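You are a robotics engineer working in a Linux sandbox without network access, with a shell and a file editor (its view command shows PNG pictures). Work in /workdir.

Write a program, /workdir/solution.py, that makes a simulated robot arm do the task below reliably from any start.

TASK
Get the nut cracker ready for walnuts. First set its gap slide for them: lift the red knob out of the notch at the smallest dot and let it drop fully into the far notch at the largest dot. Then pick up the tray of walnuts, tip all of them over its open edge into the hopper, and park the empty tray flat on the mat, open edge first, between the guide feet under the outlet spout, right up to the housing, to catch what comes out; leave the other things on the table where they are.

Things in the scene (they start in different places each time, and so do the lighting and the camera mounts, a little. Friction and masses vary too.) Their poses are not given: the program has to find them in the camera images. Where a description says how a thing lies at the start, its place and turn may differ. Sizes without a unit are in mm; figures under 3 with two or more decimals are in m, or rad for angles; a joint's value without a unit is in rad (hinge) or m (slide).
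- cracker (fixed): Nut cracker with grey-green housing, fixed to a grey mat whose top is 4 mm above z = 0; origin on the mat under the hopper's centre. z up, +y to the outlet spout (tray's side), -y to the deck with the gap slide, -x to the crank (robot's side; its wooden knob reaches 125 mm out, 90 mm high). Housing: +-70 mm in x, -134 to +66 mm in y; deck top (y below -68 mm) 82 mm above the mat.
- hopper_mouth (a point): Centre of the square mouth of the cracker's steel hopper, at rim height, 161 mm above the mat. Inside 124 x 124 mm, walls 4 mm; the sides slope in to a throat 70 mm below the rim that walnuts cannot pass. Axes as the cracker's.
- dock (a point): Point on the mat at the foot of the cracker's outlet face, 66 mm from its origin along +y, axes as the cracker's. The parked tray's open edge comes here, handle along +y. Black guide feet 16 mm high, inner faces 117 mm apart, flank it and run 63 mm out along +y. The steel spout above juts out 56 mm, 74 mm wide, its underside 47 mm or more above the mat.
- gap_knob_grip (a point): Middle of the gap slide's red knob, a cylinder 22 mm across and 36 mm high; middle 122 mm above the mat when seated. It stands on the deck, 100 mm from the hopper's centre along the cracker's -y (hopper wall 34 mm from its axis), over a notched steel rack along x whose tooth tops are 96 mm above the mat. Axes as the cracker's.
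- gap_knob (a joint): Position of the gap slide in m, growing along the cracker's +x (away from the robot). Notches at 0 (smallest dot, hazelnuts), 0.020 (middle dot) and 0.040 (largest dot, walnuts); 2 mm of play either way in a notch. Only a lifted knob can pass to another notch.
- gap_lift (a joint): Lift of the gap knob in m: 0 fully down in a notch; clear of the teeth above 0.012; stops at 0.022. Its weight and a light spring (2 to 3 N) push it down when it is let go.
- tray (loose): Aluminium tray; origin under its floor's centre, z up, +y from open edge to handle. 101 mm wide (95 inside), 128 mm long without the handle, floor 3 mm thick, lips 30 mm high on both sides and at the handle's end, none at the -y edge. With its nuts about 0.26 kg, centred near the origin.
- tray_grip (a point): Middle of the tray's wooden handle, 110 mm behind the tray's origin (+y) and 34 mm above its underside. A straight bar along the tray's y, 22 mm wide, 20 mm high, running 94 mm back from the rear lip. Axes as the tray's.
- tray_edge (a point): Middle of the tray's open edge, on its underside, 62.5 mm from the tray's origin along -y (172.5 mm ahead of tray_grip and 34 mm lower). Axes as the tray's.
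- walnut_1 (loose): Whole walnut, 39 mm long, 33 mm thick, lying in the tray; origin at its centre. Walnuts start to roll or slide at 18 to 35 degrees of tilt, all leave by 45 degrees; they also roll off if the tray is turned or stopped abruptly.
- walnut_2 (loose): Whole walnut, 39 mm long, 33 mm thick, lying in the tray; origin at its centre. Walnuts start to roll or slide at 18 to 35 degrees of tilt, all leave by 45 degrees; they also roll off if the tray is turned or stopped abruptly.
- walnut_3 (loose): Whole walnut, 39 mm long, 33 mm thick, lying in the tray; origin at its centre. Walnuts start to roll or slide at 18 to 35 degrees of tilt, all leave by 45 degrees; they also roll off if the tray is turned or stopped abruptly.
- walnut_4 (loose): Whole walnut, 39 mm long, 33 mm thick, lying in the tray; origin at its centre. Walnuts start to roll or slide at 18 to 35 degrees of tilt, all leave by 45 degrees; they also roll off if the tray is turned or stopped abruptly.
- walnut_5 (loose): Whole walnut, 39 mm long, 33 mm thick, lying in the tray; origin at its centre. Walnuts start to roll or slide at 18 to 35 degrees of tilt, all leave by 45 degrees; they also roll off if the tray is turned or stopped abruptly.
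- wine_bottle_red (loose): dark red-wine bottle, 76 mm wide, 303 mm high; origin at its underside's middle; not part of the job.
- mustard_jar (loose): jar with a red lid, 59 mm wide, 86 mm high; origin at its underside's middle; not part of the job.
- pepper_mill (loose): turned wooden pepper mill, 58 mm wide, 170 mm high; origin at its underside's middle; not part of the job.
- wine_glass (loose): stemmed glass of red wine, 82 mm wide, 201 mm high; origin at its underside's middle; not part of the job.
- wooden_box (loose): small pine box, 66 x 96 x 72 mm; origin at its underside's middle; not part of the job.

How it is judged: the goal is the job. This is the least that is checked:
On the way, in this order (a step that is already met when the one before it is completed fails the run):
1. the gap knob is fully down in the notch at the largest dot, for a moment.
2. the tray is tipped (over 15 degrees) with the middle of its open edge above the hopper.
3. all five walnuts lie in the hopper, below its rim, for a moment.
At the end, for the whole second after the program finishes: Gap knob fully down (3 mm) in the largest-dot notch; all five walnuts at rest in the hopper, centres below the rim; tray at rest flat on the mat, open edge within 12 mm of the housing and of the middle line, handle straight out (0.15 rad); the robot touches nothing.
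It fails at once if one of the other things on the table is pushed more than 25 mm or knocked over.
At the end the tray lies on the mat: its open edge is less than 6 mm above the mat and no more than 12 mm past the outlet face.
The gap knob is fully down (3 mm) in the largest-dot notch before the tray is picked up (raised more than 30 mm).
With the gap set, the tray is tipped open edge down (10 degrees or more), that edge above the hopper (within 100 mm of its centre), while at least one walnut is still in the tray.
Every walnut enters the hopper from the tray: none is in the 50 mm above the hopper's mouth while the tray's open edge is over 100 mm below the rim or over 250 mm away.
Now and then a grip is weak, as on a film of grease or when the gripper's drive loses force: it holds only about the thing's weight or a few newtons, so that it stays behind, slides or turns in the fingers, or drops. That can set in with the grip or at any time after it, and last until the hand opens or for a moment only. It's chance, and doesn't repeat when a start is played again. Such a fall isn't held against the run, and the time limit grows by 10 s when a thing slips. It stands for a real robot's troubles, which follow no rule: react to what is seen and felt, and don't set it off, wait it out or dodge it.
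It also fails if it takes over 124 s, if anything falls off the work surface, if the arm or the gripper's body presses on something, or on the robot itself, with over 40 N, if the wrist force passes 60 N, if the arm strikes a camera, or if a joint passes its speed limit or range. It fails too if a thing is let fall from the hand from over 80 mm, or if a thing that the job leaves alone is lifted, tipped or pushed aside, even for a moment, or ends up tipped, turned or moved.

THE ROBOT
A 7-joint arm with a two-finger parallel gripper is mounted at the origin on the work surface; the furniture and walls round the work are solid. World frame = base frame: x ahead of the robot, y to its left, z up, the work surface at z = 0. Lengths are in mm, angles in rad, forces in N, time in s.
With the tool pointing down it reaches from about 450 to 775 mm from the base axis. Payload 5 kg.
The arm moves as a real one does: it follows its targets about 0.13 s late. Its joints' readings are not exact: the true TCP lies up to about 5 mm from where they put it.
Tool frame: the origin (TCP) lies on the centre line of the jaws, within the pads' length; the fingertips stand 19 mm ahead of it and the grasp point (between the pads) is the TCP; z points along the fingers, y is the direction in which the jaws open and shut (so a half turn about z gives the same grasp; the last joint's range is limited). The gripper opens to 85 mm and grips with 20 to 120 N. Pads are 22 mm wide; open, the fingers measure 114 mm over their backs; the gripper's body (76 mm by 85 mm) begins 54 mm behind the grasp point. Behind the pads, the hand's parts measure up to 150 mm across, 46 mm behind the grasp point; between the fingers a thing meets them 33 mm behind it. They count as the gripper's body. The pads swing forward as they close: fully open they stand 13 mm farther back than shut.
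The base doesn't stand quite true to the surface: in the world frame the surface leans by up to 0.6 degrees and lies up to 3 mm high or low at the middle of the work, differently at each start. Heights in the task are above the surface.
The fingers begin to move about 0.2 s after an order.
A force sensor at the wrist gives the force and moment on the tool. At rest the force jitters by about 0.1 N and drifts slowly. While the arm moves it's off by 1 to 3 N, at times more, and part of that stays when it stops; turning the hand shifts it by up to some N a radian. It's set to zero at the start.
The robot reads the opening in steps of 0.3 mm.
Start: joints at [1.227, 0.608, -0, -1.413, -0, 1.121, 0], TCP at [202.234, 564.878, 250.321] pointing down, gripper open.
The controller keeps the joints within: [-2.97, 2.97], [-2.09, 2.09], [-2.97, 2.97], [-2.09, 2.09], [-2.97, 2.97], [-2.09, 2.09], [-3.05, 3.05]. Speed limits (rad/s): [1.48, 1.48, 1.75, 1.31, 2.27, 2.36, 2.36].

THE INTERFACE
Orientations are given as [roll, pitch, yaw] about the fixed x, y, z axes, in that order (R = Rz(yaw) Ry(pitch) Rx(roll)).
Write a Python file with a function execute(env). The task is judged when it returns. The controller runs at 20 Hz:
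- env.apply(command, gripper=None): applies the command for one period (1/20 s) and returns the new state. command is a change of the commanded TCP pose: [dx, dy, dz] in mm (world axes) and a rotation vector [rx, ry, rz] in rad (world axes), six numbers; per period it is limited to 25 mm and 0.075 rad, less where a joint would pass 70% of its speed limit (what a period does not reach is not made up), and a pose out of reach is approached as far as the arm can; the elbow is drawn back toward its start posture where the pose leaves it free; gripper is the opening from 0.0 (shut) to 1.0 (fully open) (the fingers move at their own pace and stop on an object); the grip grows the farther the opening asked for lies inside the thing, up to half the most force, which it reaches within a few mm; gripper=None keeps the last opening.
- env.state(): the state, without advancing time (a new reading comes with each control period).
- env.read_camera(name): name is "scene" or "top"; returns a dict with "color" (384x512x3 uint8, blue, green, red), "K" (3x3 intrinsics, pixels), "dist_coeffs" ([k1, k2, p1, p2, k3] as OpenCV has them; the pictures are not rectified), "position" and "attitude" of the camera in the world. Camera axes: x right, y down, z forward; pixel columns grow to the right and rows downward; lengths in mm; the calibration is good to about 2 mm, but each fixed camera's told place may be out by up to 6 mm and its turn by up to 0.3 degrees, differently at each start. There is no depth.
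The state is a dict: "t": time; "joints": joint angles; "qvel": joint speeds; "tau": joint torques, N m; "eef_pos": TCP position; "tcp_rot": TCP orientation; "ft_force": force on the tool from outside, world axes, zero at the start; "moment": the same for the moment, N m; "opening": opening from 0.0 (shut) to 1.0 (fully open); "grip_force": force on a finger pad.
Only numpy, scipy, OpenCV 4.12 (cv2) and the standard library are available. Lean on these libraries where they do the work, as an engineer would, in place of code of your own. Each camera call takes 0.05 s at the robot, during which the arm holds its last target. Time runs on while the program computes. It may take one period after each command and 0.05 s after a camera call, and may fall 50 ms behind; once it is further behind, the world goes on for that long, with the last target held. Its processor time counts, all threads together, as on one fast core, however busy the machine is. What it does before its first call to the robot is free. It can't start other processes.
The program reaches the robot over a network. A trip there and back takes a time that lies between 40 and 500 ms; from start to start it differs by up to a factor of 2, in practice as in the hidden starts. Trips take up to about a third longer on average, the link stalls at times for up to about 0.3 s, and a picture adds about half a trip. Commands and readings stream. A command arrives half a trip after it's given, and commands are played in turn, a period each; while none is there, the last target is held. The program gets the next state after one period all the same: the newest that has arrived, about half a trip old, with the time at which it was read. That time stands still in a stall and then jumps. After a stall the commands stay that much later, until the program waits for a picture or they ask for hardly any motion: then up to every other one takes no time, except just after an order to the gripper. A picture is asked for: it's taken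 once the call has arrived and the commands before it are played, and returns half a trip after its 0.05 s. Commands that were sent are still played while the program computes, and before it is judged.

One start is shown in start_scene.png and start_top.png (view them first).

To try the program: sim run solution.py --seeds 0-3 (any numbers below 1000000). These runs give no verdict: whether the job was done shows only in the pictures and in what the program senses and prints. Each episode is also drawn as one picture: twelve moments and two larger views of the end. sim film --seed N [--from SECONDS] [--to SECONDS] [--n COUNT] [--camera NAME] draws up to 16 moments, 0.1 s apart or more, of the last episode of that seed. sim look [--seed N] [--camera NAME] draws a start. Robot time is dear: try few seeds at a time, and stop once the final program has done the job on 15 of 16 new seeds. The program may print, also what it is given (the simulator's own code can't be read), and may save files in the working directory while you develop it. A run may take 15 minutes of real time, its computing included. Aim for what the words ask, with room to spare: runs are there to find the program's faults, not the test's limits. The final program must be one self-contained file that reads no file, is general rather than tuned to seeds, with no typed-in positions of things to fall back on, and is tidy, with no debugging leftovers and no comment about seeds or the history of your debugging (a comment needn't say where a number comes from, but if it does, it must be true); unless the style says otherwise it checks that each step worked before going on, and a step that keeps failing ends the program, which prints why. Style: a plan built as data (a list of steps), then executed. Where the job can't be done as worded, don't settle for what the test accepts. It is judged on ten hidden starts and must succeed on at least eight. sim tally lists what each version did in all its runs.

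View /workdir/start_scene.png

View /workdir/start_top.png

```bash
cd /workdir; ls -la; sim --help; nproc; python3 -c "import cv2,scipy,numpy;print(cv2.__version__,scipy.__version__,numpy.__version__)"
```

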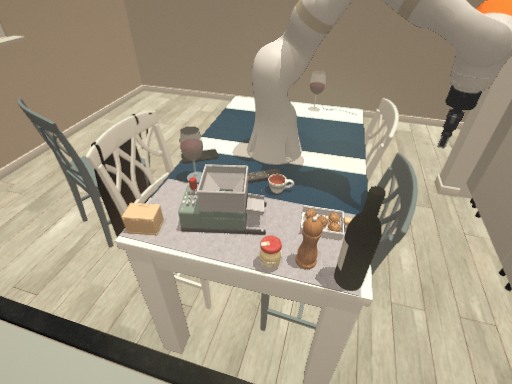

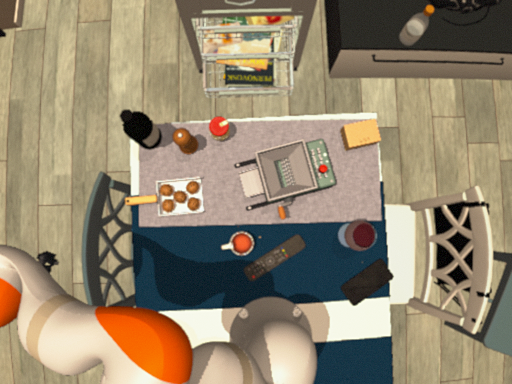

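```text
total 608
drwxr-xr-x  3 agent agent   4096 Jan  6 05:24 .
drwxr-xr-x 23 root  root    4096 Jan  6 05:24 ..
drwxr-xr-x  2 agent agent   4096 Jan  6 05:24 pics
-rw-r--r--  1 agent agent 285877 Jan  1  1970 start_scene.png
-rw-r--r--  1 agent agent 322987 Jan  1  1970 start_top.png
usage: sim [-h] {run,look,film,tally} ...

positional arguments:
  {run,look,film,tally}

options:
  -h, --help            show this help message and exit
4
4.12.0 1.16.1 2.3.5
```

```bash
cd /workdir; sim run --help; sim look --help; sim film --help; sim tally --help; ls pics
mkdir -p dev; cat > dev/grab.py <<'E'
import numpy as np, pickle, time, os
def execute(env):
    s=env.state()
    d={'state':s}
    for n in ('scene','top'):
        d[n]=[env.read_camera(n) for i in range(3)]
    k=0
    while os.path.exists(f'/workdir/dev/cap{k}.pkl'): k+=1
    pickle.dump(d,open(f'/workdir/dev/cap{k}.pkl','wb'))
    print(k,s)
    for n in ('scene','top'): print({a:b for a,b in d[n][0].items() if a!='color'})
    print(env.state()['t'])
E
sim run dev/grab.py --seeds 0-0; ls dev pics
```

```text
usage: sim run [-h] [--seeds SEEDS] [--film] program

positional arguments:
  program

options:
  -h, --help     show this help message and exit
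  --seeds SEEDS
  --film
usage: sim look [-h] [--seed SEED] [--camera CAMERA]

options:
  -h, --help       show this help message and exit
  --seed SEED
  --camera CAMERA
usage: sim film [-h] [--seed SEED] [--from START] [--to STOP] [--n N]
                [--camera CAMERA]

options:
  -h, --help       show this help message and exit
  --seed SEED
  --from START
  --to STOP
  --n N
  --camera CAMERA
usage: sim tally [-h] [program]

positional arguments:
  program

options:
  -h, --help  show this help message and exit
seed 0: ran (4.68 s)
  peaks (forces smoothed over 0.04 s; joint_speed as a share of its limit): {'wrist_N': 0.04, 'joint_speed': 0.0}
  printed:
    0 {'t': 0.0, 'joints': array([ 1.22699476e+00,  6.07797222e-01,  1.01679839e-05, -1.41319765e+00,
           -1.28332495e-07,  1.12058703e+00,  1.00415421e-05]), 'qvel': array([-0.00393695, -0.00142695, -0.00326147,  0.00025678,  0.00195448,
            0.00601953,  0.00058444]), 'tau': array([-1.36939820e-01, -5.84508791e+01, -6.07297206e-01,  2.37510485e+01,
           -6.47265938e-01,  2.81155361e-02,  5.97740590e-03]), 'eef_pos': array([202.23343901, 564.88310894, 250.32360758]), 'tcp_rot': array([-3.14158696e+00, -1.07466597e-05,  1.22699312e+00]), 'ft_force': array([0., 0., 0.]), 'moment': array([-0.00263328, -0.0017033 , -0.00396087]), 'grip_force': 0.0, 'opening': 1.001592505854801}
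    {'K': array([[299.43402003,   0.        , 251.60834427],
           [  0.        , 299.43402003, 185.8895413 ],
           [  0.        ,   0.        ,   1.        ]]), 'dist_coeffs': array([-0.01783768,  0.        ,  0.        ,  0.        ,  0.        ]), 'position': array([1114.70701207,  227.59062689,  677.46503474]), 'attitude': array([-2.21959019,  0.01013685,  1.84608005])}
    {'K': array([[520.04573749,   0.        , 255.1506075 ],
           [  0.        , 520.04573749, 183.40201076],
           [  0.        ,   0.        ,   1.        ]]), 'dist_coeffs': array([-0.23245137,  0.        ,  0.        ,  0.        ,  0.        ]), 'position': array([ 337.08021864,   46.42464606, 1501.29641016]), 'attitude': array([-3.06354627,  0.00398351, -1.56811756])}
    3.2167
1 run
dev:
cap0.pkl
grab.py

pics:
```

```bash
cd /workdir; sed -i 's/range(3)/range(1)/; s/    print(k,s)/    print(k)/' dev/grab.py; sim run dev/grab.py --seeds 1-11 | grep -v -e "^ *\[" -e peaks | sed 's/.*dist_coeffs/dist/' ; ls dev pics
cat > dev/mont.py <<'E'
import pickle,cv2,numpy as np
for n in ('top','scene'):
    ims=[]
    for k in range(12):
        d=pickle.load(open(f'dev/cap{k}.pkl','rb'))
        im=d[n][0]['color'].copy(); cv2.putText(im,str(k),(5,25),0,0.8,(0,0,255),2); ims.append(im)
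    cv2.imwrite(f'dev/m_{n}.png',np.vstack([np.hstack(ims[i:i+3]) for i in range(0,12,3)]))
E
python3 dev/mont.py
```

```text
seed 1: ran (2.92 s)
  printed:
    1
    {'K': array([[299.43402003,   0.        , 251.60834427],
    {'K': array([[520.04573749,   0.        , 255.1506075 ],
    1.3667
seed 2: ran (2.7 s)
  printed:
    3
    {'K': array([[299.43402003,   0.        , 251.60834427],
    {'K': array([[520.04573749,   0.        , 255.1506075 ],
    1.1917
seed 3: ran (2.28 s)
  printed:
    2
    {'K': array([[299.43402003,   0.        , 251.60834427],
    {'K': array([[520.04573749,   0.        , 255.1506075 ],
    0.825
seed 4: ran (2.55 s)
  printed:
    4
    {'K': array([[299.43402003,   0.        , 251.60834427],
    {'K': array([[520.04573749,   0.        , 255.1506075 ],
    1.0667
seed 5: ran (2.88 s)
  printed:
    5
    {'K': array([[299.43402003,   0.        , 251.60834427],
    {'K': array([[520.04573749,   0.        , 255.1506075 ],
    1.325
seed 6: ran (2.93 s)
  printed:
    6
    {'K': array([[299.43402003,   0.        , 251.60834427],
    {'K': array([[520.04573749,   0.        , 255.1506075 ],
    1.4
seed 7: ran (2.29 s)
  printed:
    7
    {'K': array([[299.43402003,   0.        , 251.60834427],
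    {'K': array([[520.04573749,   0.        , 255.1506075 ],
    0.85
seed 8: ran (2.61 s)
  printed:
    8
    {'K': array([[299.43402003,   0.        , 251.60834427],
    {'K': array([[520.04573749,   0.        , 255.1506075 ],
    1.1167
seed 9: ran (2.65 s)
  printed:
    10
    {'K': array([[299.43402003,   0.        , 251.60834427],
    {'K': array([[520.04573749,   0.        , 255.1506075 ],
    1.15
seed 10: ran (2.33 s)
  printed:
    9
    {'K': array([[299.43402003,   0.        , 251.60834427],
    {'K': array([[520.04573749,   0.        , 255.1506075 ],
    0.8583
seed 11: ran (2.82 s)
  printed:
    11
    {'K': array([[299.43402003,   0.        , 251.60834427],
    {'K': array([[520.04573749,   0.        , 255.1506075 ],
    1.2417
11 run
dev:
cap0.pkl
cap1.pkl
cap10.pkl
cap11.pkl
cap2.pkl
cap3.pkl
cap4.pkl
cap5.pkl
cap6.pkl
cap7.pkl
cap8.pkl
cap9.pkl
grab.py

pics:
```

```bash
cd /workdir/dev; mv cap2.pkl t; mv cap3.pkl cap2.pkl; mv t cap3.pkl; mv cap9.pkl t; mv cap10.pkl cap9.pkl; mv t cap10.pkl; cd ..; python3 dev/mont.py; python3 -c "
import pickle,numpy as np
np.set_printoptions(precision=3,suppress=True)
for k in range(12):
    d=pickle.load(open(f'dev/cap{k}.pkl','rb'))
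    print(k,d['top'][0]['position'],d['top'][0]['attitude'],d['scene'][0]['position'],d['scene'][0]['attitude'],d['state']['eef_pos'])
"
```

View /workdir/dev/m_top.png

View /workdir/dev/m_scene.png

```text
0 [ 337.08    46.425 1501.296] [-3.064  0.004 -1.568] [1114.707  227.591  677.465] [-2.22   0.01   1.846] [202.233 564.883 250.324]
1 [ 348.97    44.908 1494.669] [-3.095 -0.006 -1.59 ] [1136.338  250.113  670.464] [-2.243 -0.003  1.862] [202.231 564.875 250.318]
2 [ 320.189   26.002 1522.081] [-3.064  0.012 -1.6  ] [1108.722  226.318  684.352] [-2.25  -0.016  1.876] [202.226 564.878 250.32 ]
3 [ 323.067   31.774 1514.429] [-3.07   0.006 -1.583] [1112.642  240.753  691.694] [-2.245 -0.015  1.858] [202.23  564.879 250.32 ]
4 [ 347.55    44.929 1494.152] [-3.067 -0.008 -1.604] [1130.072  254.777  696.691] [-2.249 -0.005  1.891] [202.231 564.881 250.321]
5 [ 313.489   29.418 1519.799] [-3.056  0.007 -1.591] [1121.616  253.215  675.988] [-2.228  0.004  1.872] [202.229 564.878 250.32 ]
6 [ 331.842   21.109 1524.706] [-3.075  0.004 -1.547] [1137.3    258.017  696.989] [-2.232  0.013  1.865] [202.237 564.874 250.323]
7 [ 330.929   40.906 1491.781] [-3.075 -0.017 -1.587] [1097.5    232.552  676.917] [-2.232  0.002  1.877] [202.234 564.873 250.315]
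8 [ 317.341   50.193 1512.67 ] [-3.055 -0.012 -1.6  ] [1102.131  251.397  691.248] [-2.26  -0.009  1.902] [202.236 564.876 250.324]
9 [ 321.012   43.112 1517.935] [-3.059  0.008 -1.561] [1115.637  265.932  668.279] [-2.193  0.     1.91 ] [202.226 564.886 250.329]
10 [ 336.188   32.972 1526.644] [-3.076 -0.007 -1.6  ] [1105.991  249.965  670.517] [-2.248 -0.031  1.905] [202.232 564.881 250.317]
11 [ 308.325   45.891 1488.78 ] [-3.042 -0.003 -1.561] [1099.198  257.373  693.93 ] [-2.254 -0.012  1.877] [202.228 564.869 250.315]
```

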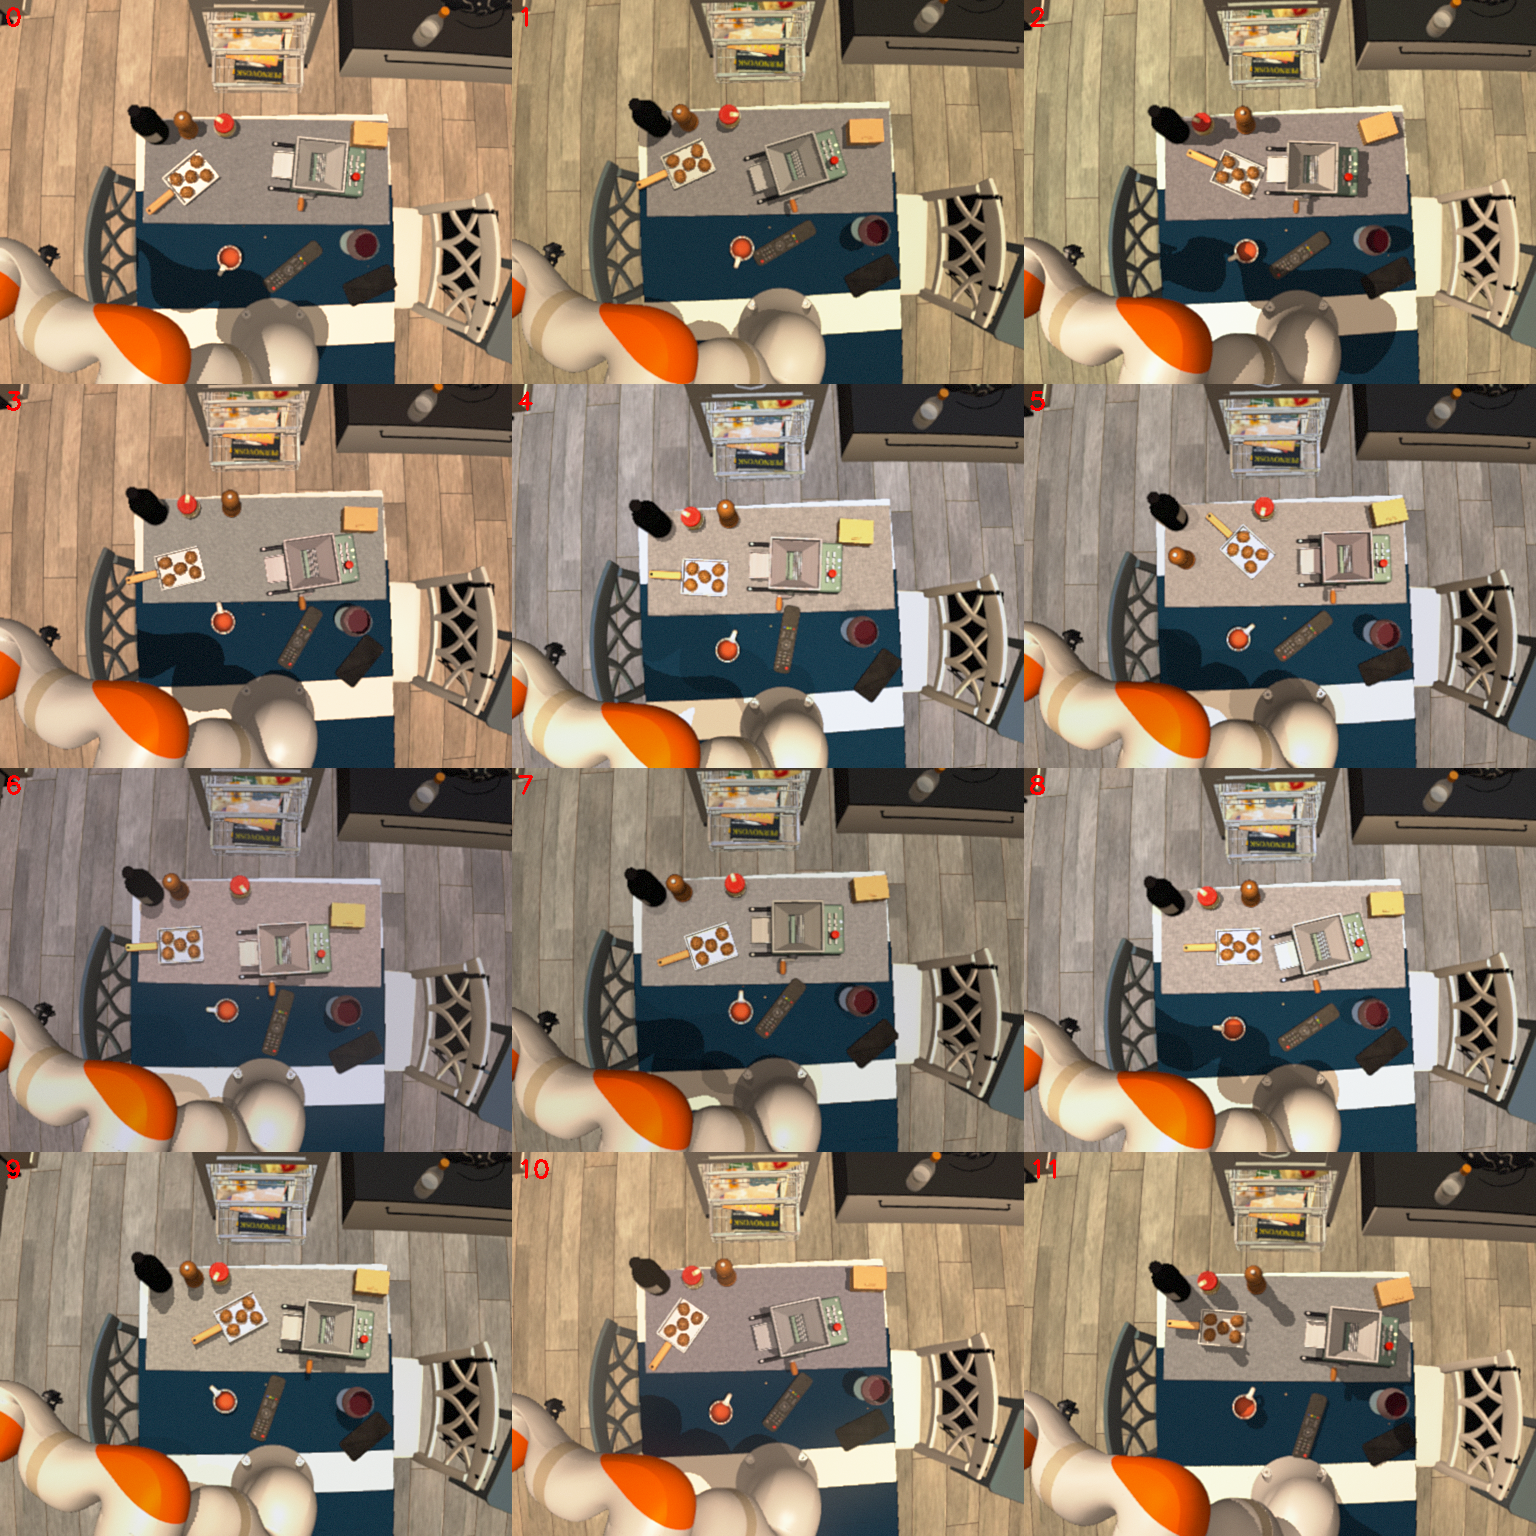

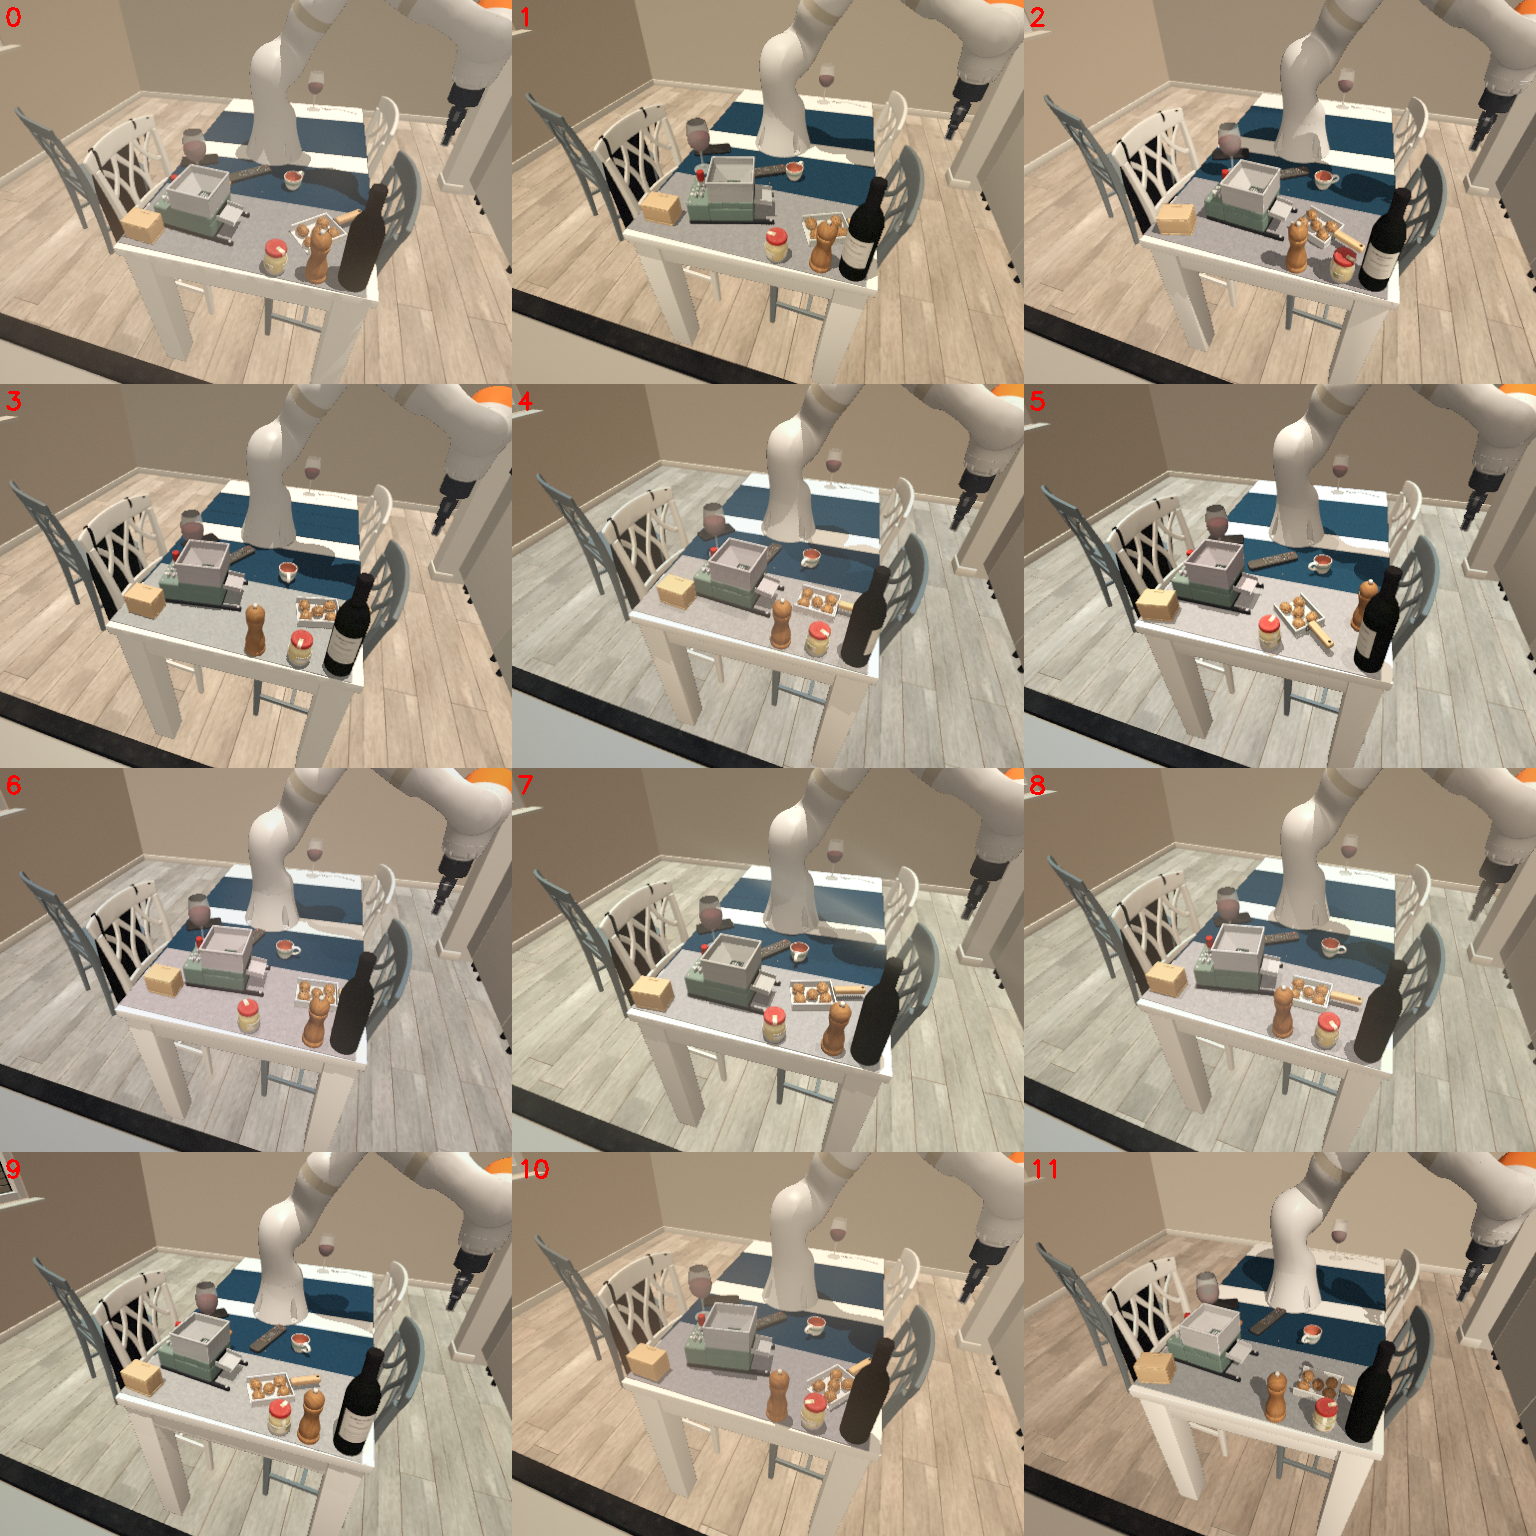

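```bash
cd /workdir; cat > dev/common.py <<'E'
import pickle,cv2,numpy as np
from scipy.spatial.transform import Rotation as Rot
def load(k): return pickle.load(open(f'/workdir/dev/cap{k}.pkl','rb'))
def proj(c,P):
    R=Rot.from_euler('xyz',c['attitude']).as_matrix()
    q=(np.asarray(P,float)-c['position'])@R
    xy=q[...,:2]/q[...,2:]
    r2=(xy**2).sum(-1,keepdims=True)
    xy=xy*(1+c['dist_coeffs'][0]*r2)
    return xy*c['K'][0,0]+c['K'][:2,2]
def ortho(c,z,x0=330,x1=830,y0=-400,y1=500,s=1.0):
    X,Y=np.meshgrid(np.arange(x1,x0,-s),np.arange(y1,y0,-s),indexing='ij')
    uv=proj(c,np.dstack([X,Y,np.full_like(X,z)])).astype(np.float32)
    return cv2.remap(c['color'],uv[...,0],uv[...,1],cv2.INTER_CUBIC)
E
cat > dev/z.py <<'E'
from common import *
ims=[ortho(load(k)['top'][0],30) for k in (0,2,5,6,10,11)]
cv2.imwrite('o.png',np.vstack([np.hstack(ims[i:i+2]) for i in range(0,6,2)]))
ims=[cv2.resize(load(k)['scene'][0]['color'][130:300,110:400],None,fx=3.2,fy=3.2,interpolation=cv2.INTER_CUBIC) for k in (0,2,5,6,10,11)]
cv2.imwrite('s.png',np.vstack([np.hstack(ims[i:i+2]) for i in range(0,6,2)]))
E
cd dev; python3 z.py
```

View /workdir/dev/o.png

View /workdir/dev/s.png

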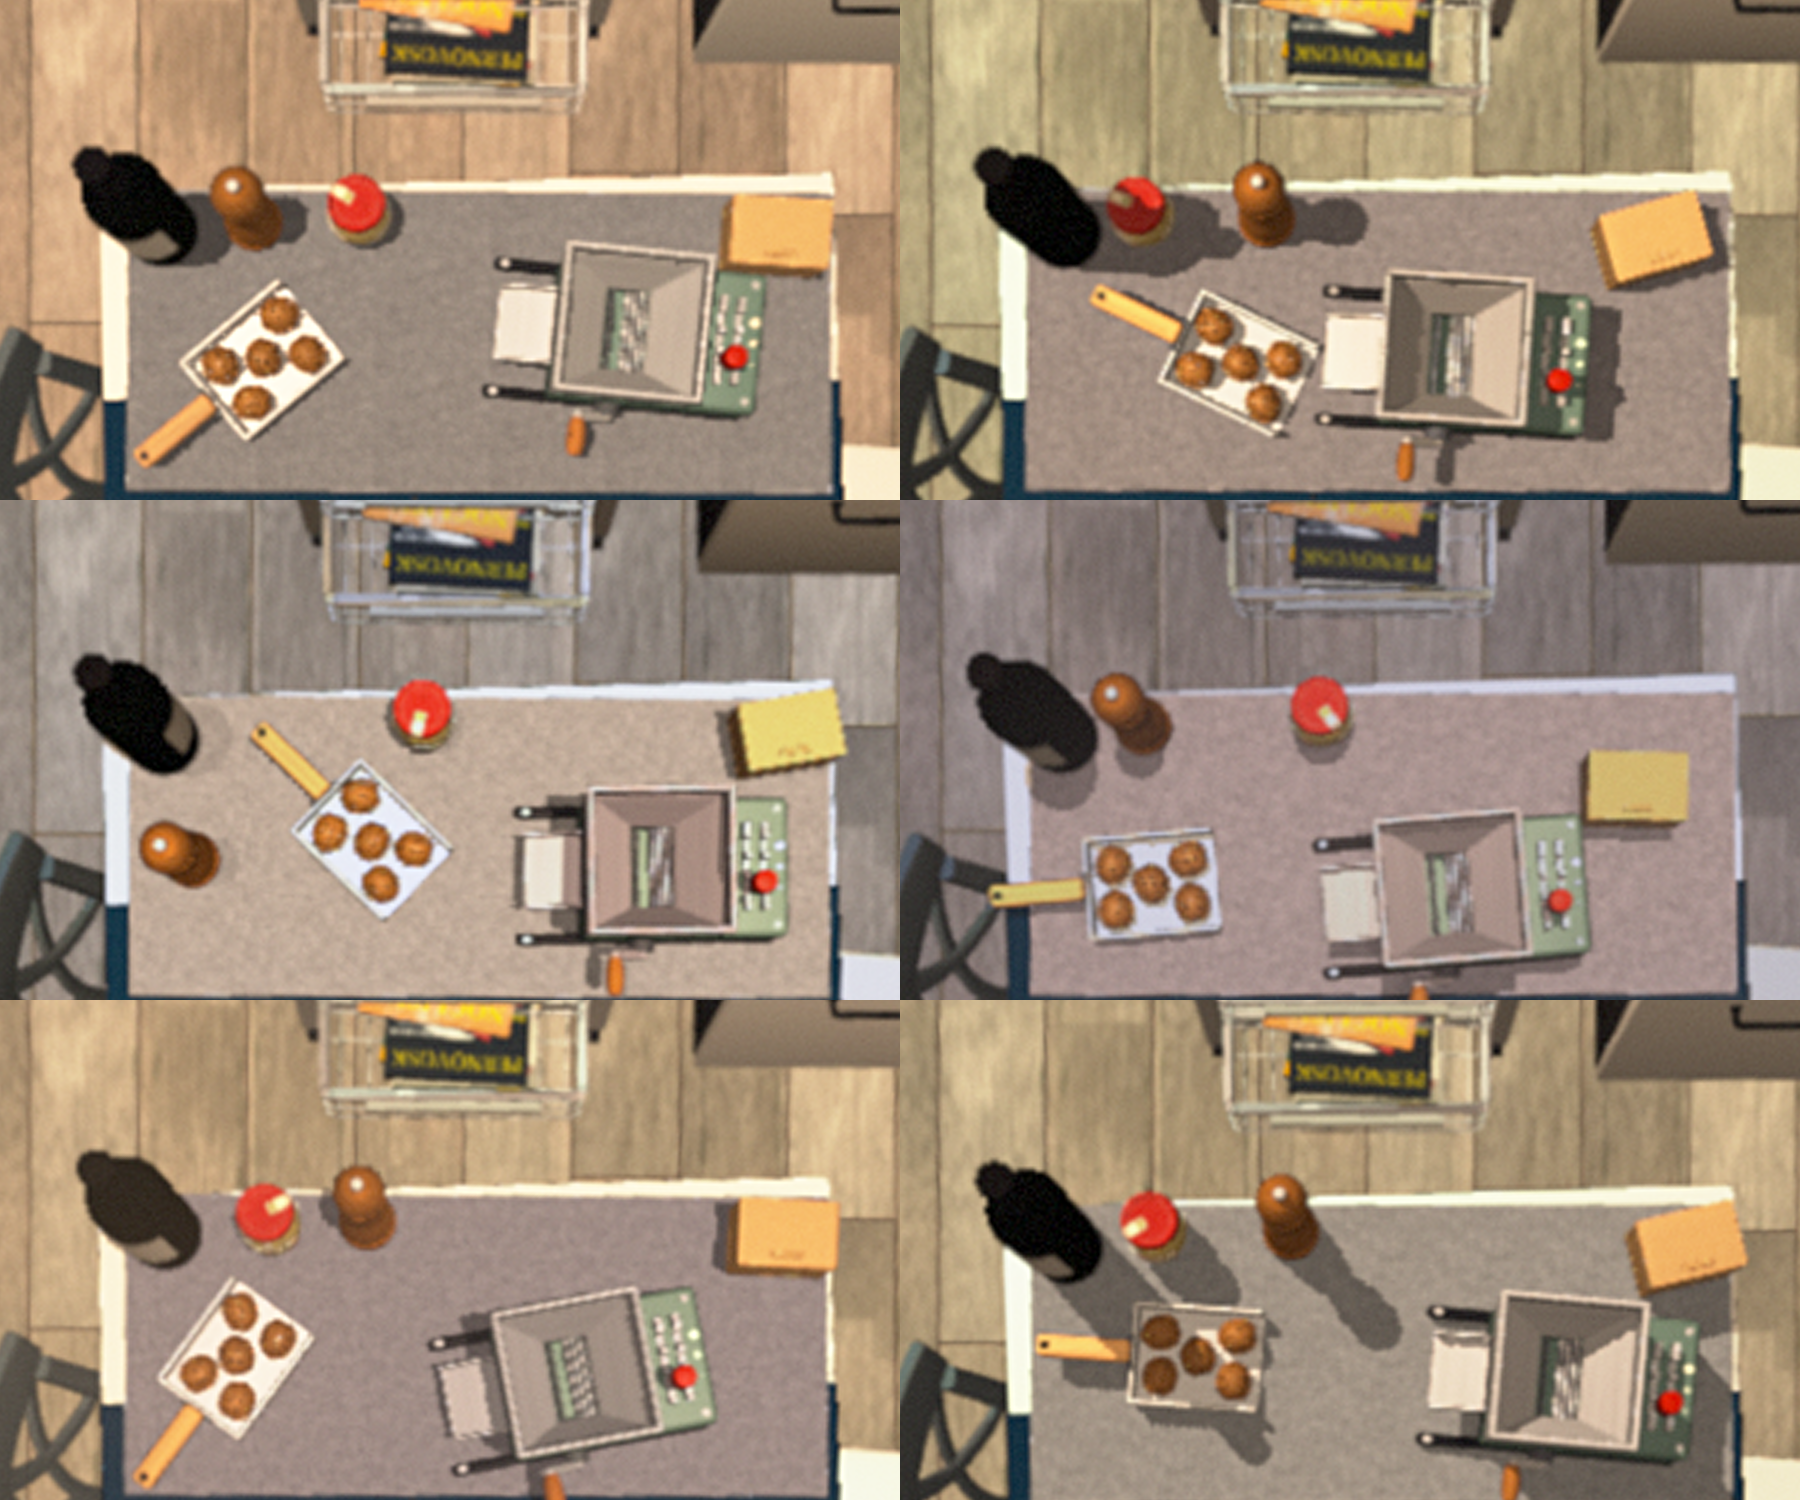

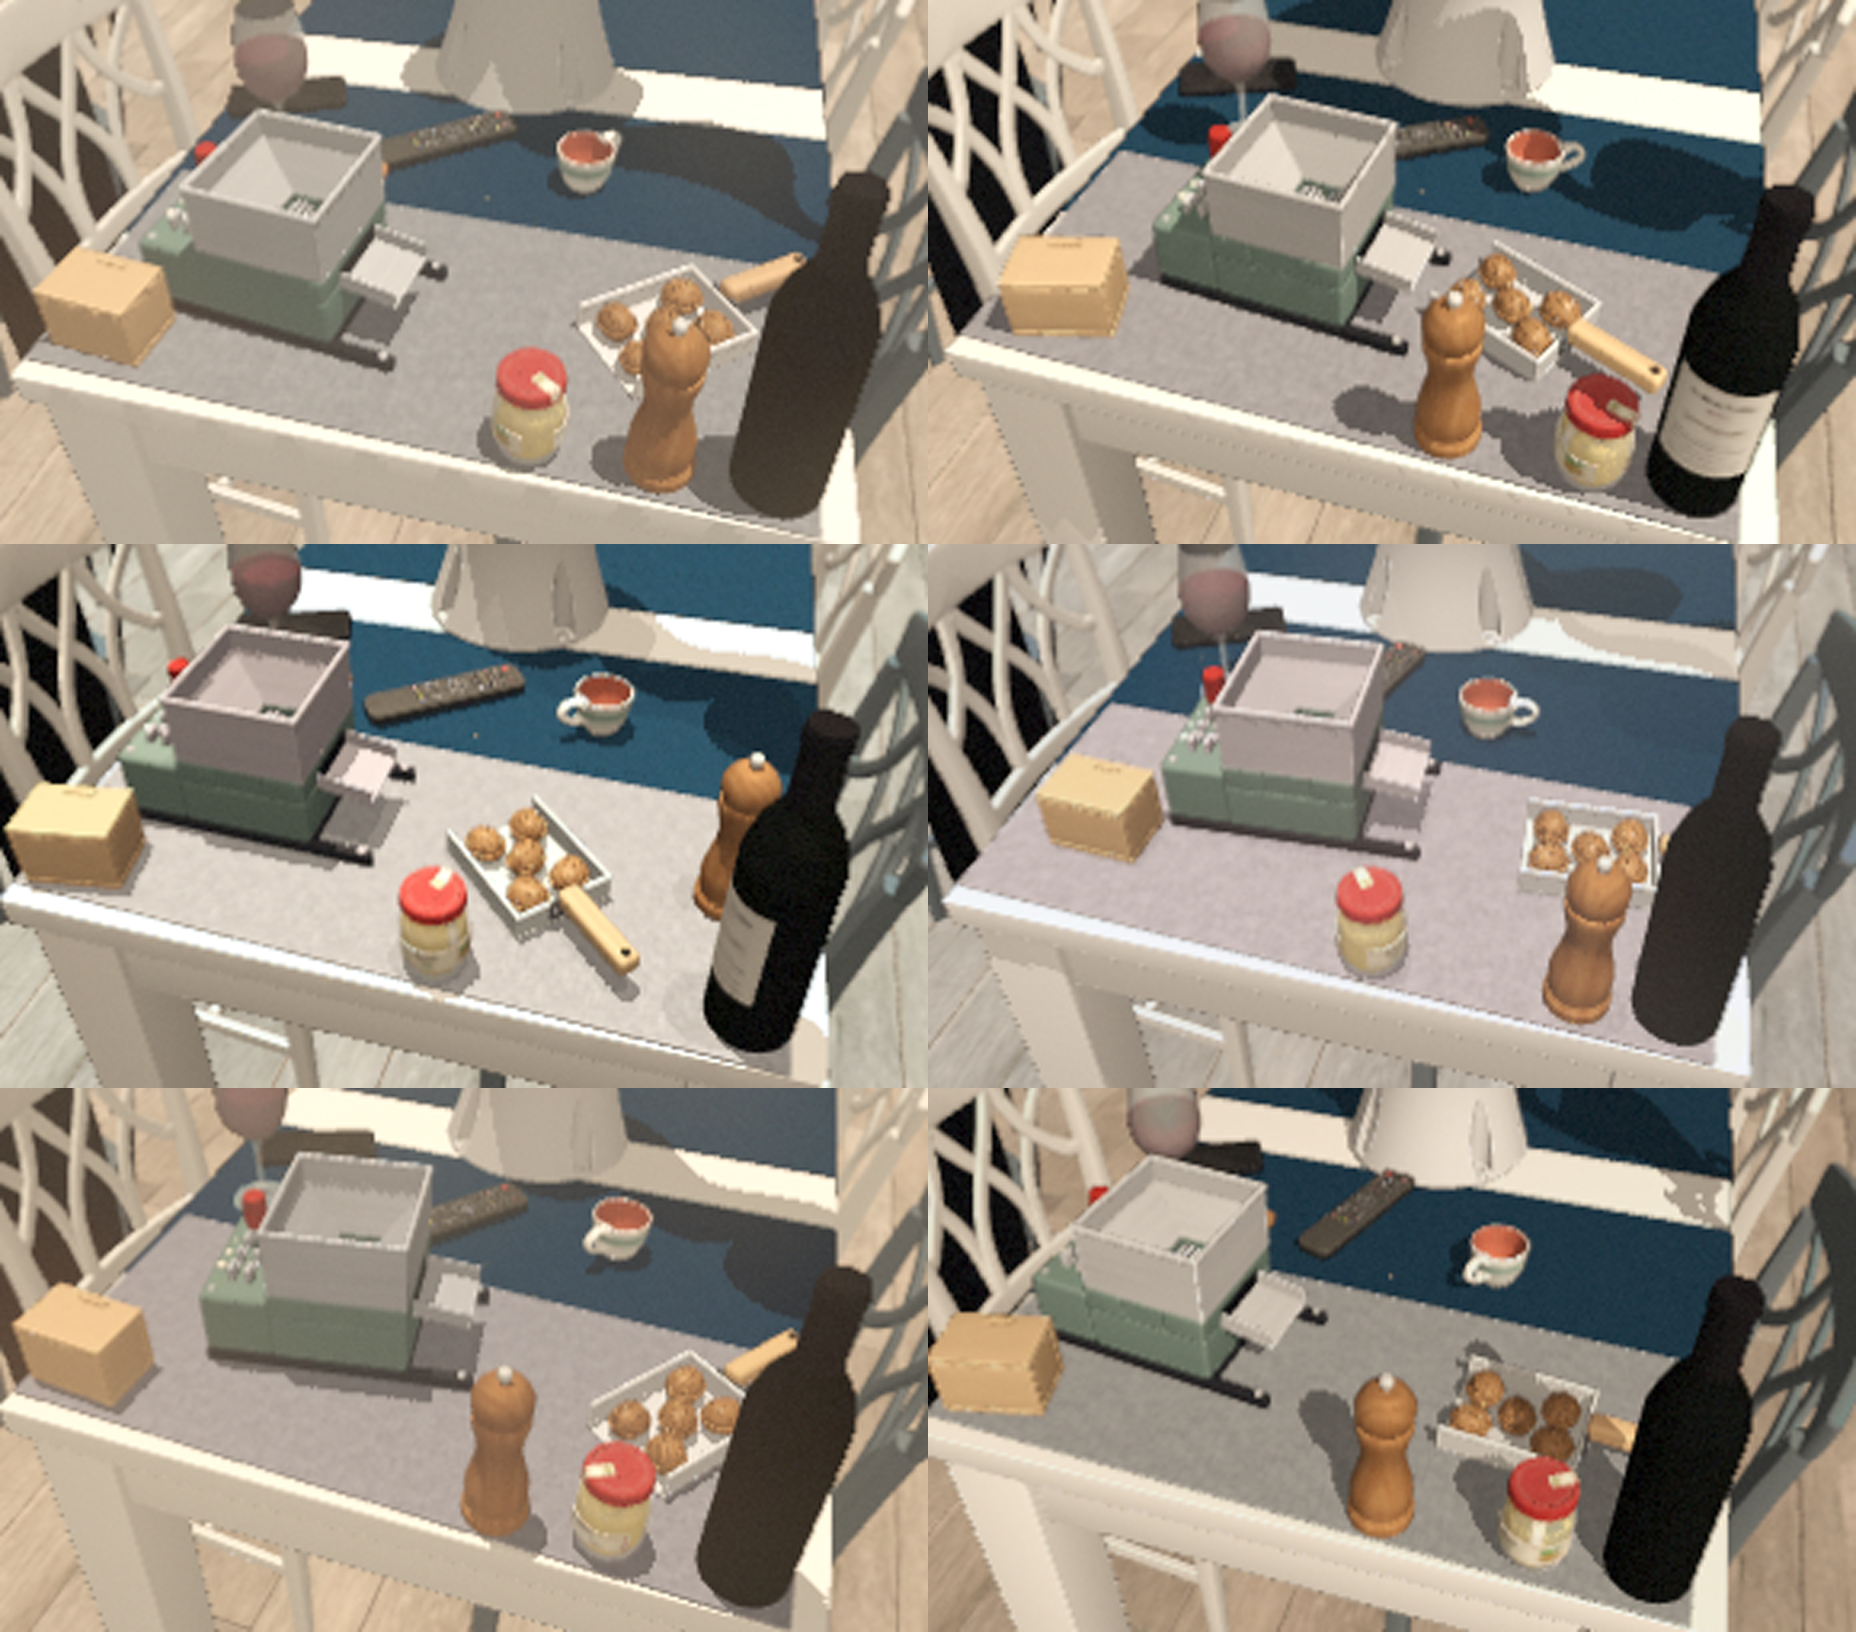

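```bash
cd /workdir/dev; cat > p1.py <<'E'
from common import *
from scipy import ndimage as ndi, optimize
import time
def T(pose,P):
    c,s=np.cos(pose[2]),np.sin(pose[2]); P=np.asarray(P,float)
    return np.stack([pose[0]+c*P[...,0]-s*P[...,1],pose[1]+s*P[...,0]+c*P[...,1],P[...,2]+4],-1)
def back(c,uv,z):
    n=cv2.undistortPointsIter(np.float64(uv).reshape(-1,1,2),c['K'],c['dist_coeffs'],None,None,(3,20,1e-6)).reshape(-1,2)
    d=np.c_[n,np.ones(len(n))]@Rot.from_euler('xyz',c['attitude']).as_matrix().T
    return c['position']+d*((z-c['position'][2])/d[:,2:])
def ridge(a,b,w,n=24):
    a,b=np.array(a,float),np.array(b,float); t=(b-a)/np.linalg.norm(b-a); nn=np.array([-t[1],t[0],0])*w
    L=np.linspace(a,b,n); return np.stack([L,L+nn,L-nn])
rim=np.stack([ridge((-58,s*64,161),(58,s*64,161),4.5) for s in (1,-1)]+[ridge((s*64,-58,161),(s*64,58,161),4.5) for s in (1,-1)])
feet=np.stack([ridge((s*64.5,85,14),(s*64.5,114,14),11) for s in (1,-1)])
def samp(im,c,P):
    uv=proj(c,P); return ndi.map_coordinates(im,[uv[...,1],uv[...,0]],order=1,mode='nearest')
out=[];poses=[]
for k in range(12):
    c=load(k)['top'][0]; t0=time.time()
    L=np.log(c['color'].astype(np.float32)+12); g=cv2.GaussianBlur(L.mean(2),(0,0),0.6)
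    red=(L[...,2]-np.maximum(L[...,1],L[...,0]))
    n,lab,st,ce=cv2.connectedComponentsWithStats((red>0.8).astype(np.uint8))
    def sc(p):
        v=samp(g,c,T(p,rim)); f=samp(g,c,T(p,feet))
        return (v[:,0]-.5*(v[:,1]+v[:,2])).mean()*2+.3*(np.minimum(f[:,1],f[:,2])-f[:,0]).mean()
    best=[]
    for i in range(1,n):
        if 25<st[i,4]<130:
            kn=back(c,ce[i],140)[0]
            for a in np.arange(-np.pi,np.pi,0.03):
                o=T((0,0,a),(-20,-100,0)); p=(kn[0]-o[0],kn[1]-o[1],a); best.append((sc(p),p,kn,st[i,4]))
    s,p,kn,ar=max(best,key=lambda b:b[0])
    r=optimize.minimize(lambda q:-sc(q),p,method='Nelder-Mead',options=dict(initial_simplex=np.array(p)+np.r_[np.zeros((1,3)),np.diag([2,2,.02])],xatol=.01,fatol=1e-5))
    p=r.x; poses.append(p); d=T((0,0,-p[2]),np.r_[kn[:2]-p[:2],0])
    print(k,np.round(p,3),round(s,3),round(-r.fun,3),d[:2].round(1),ar,round(time.time()-t0,2))
    X,Y=np.meshgrid(np.arange(130,-130,-.5),np.arange(160,-160,-.5),indexing='ij')
    row=[]
    for z in (16,82,161):
        uv=proj(c,T(p,np.dstack([X,Y,np.full_like(X,z)]))).astype(np.float32)
        row.append(cv2.remap(c['color'],uv[...,0],uv[...,1],cv2.INTER_CUBIC))
    out.append(np.hstack(row))
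m=np.mean(out,0).astype(np.uint8)
for j in range(3):
  for v in range(-150,151,10):
    cv2.line(m,(j*640+320-2*v,0),(j*640+320-2*v,12 if v%50 else 30),(0,0,255))
    cv2.line(m,(j*640,260-2*v),(j*640+(12 if v%50 else 30),260-2*v),(0,0,255))
cv2.imwrite('o.png',m); np.save('cr.npy',poses)
E
python3 p1.py
```

View /workdir/dev/o.png

```text
0 [ 4.93131e+02 -1.17468e+02 -9.30000e-02] 0.611 0.758 [-21.5 -98.2] 58 0.09
1 [ 4.63882e+02 -4.03130e+01  2.87000e-01] 0.604 0.837 [-21.9 -97.2] 50 0.08
2 [ 4.68377e+02 -4.80510e+01 -6.00000e-02] 0.736 0.819 [-22.2 -98.4] 58 0.11
3 [ 4.35654e+02 -1.10275e+02  1.27000e-01] 0.493 0.657 [-21.2 -98.2] 51 0.12
4 [ 4.55502e+02 -4.08390e+01 -6.10000e-02] 0.657 0.771 [-21.8 -97.5] 48 0.12
5 [ 4.57007e+02 -1.44794e+02  1.00000e-02] 0.56 0.903 [-19.8 -96.8] 48 0.08
6 [ 4.33147e+02 -4.62800e+01  9.50000e-02] 0.543 0.584 [-20.  -98.6] 42 0.08
7 [ 4.83697e+02 -6.30030e+01 -1.60000e-02] 0.604 0.771 [-19.4 -98.4] 52 0.17
8 [ 4.53175e+02 -8.30800e+01  2.18000e-01] 0.694 0.786 [-20.4 -98.3] 48 0.13
9 [ 4.57439e+02 -1.38648e+02 -8.00000e-02] 0.505 0.715 [-21.8 -97.7] 49 0.11
10 [ 4.47289e+02 -6.76030e+01  1.90000e-01] 0.523 0.695 [-20.9 -97.3] 50 0.1
11 [ 4.46232e+02 -1.49570e+02 -7.20000e-02] 0.651 0.795 [-20.6 -97.7] 57 0.11
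```

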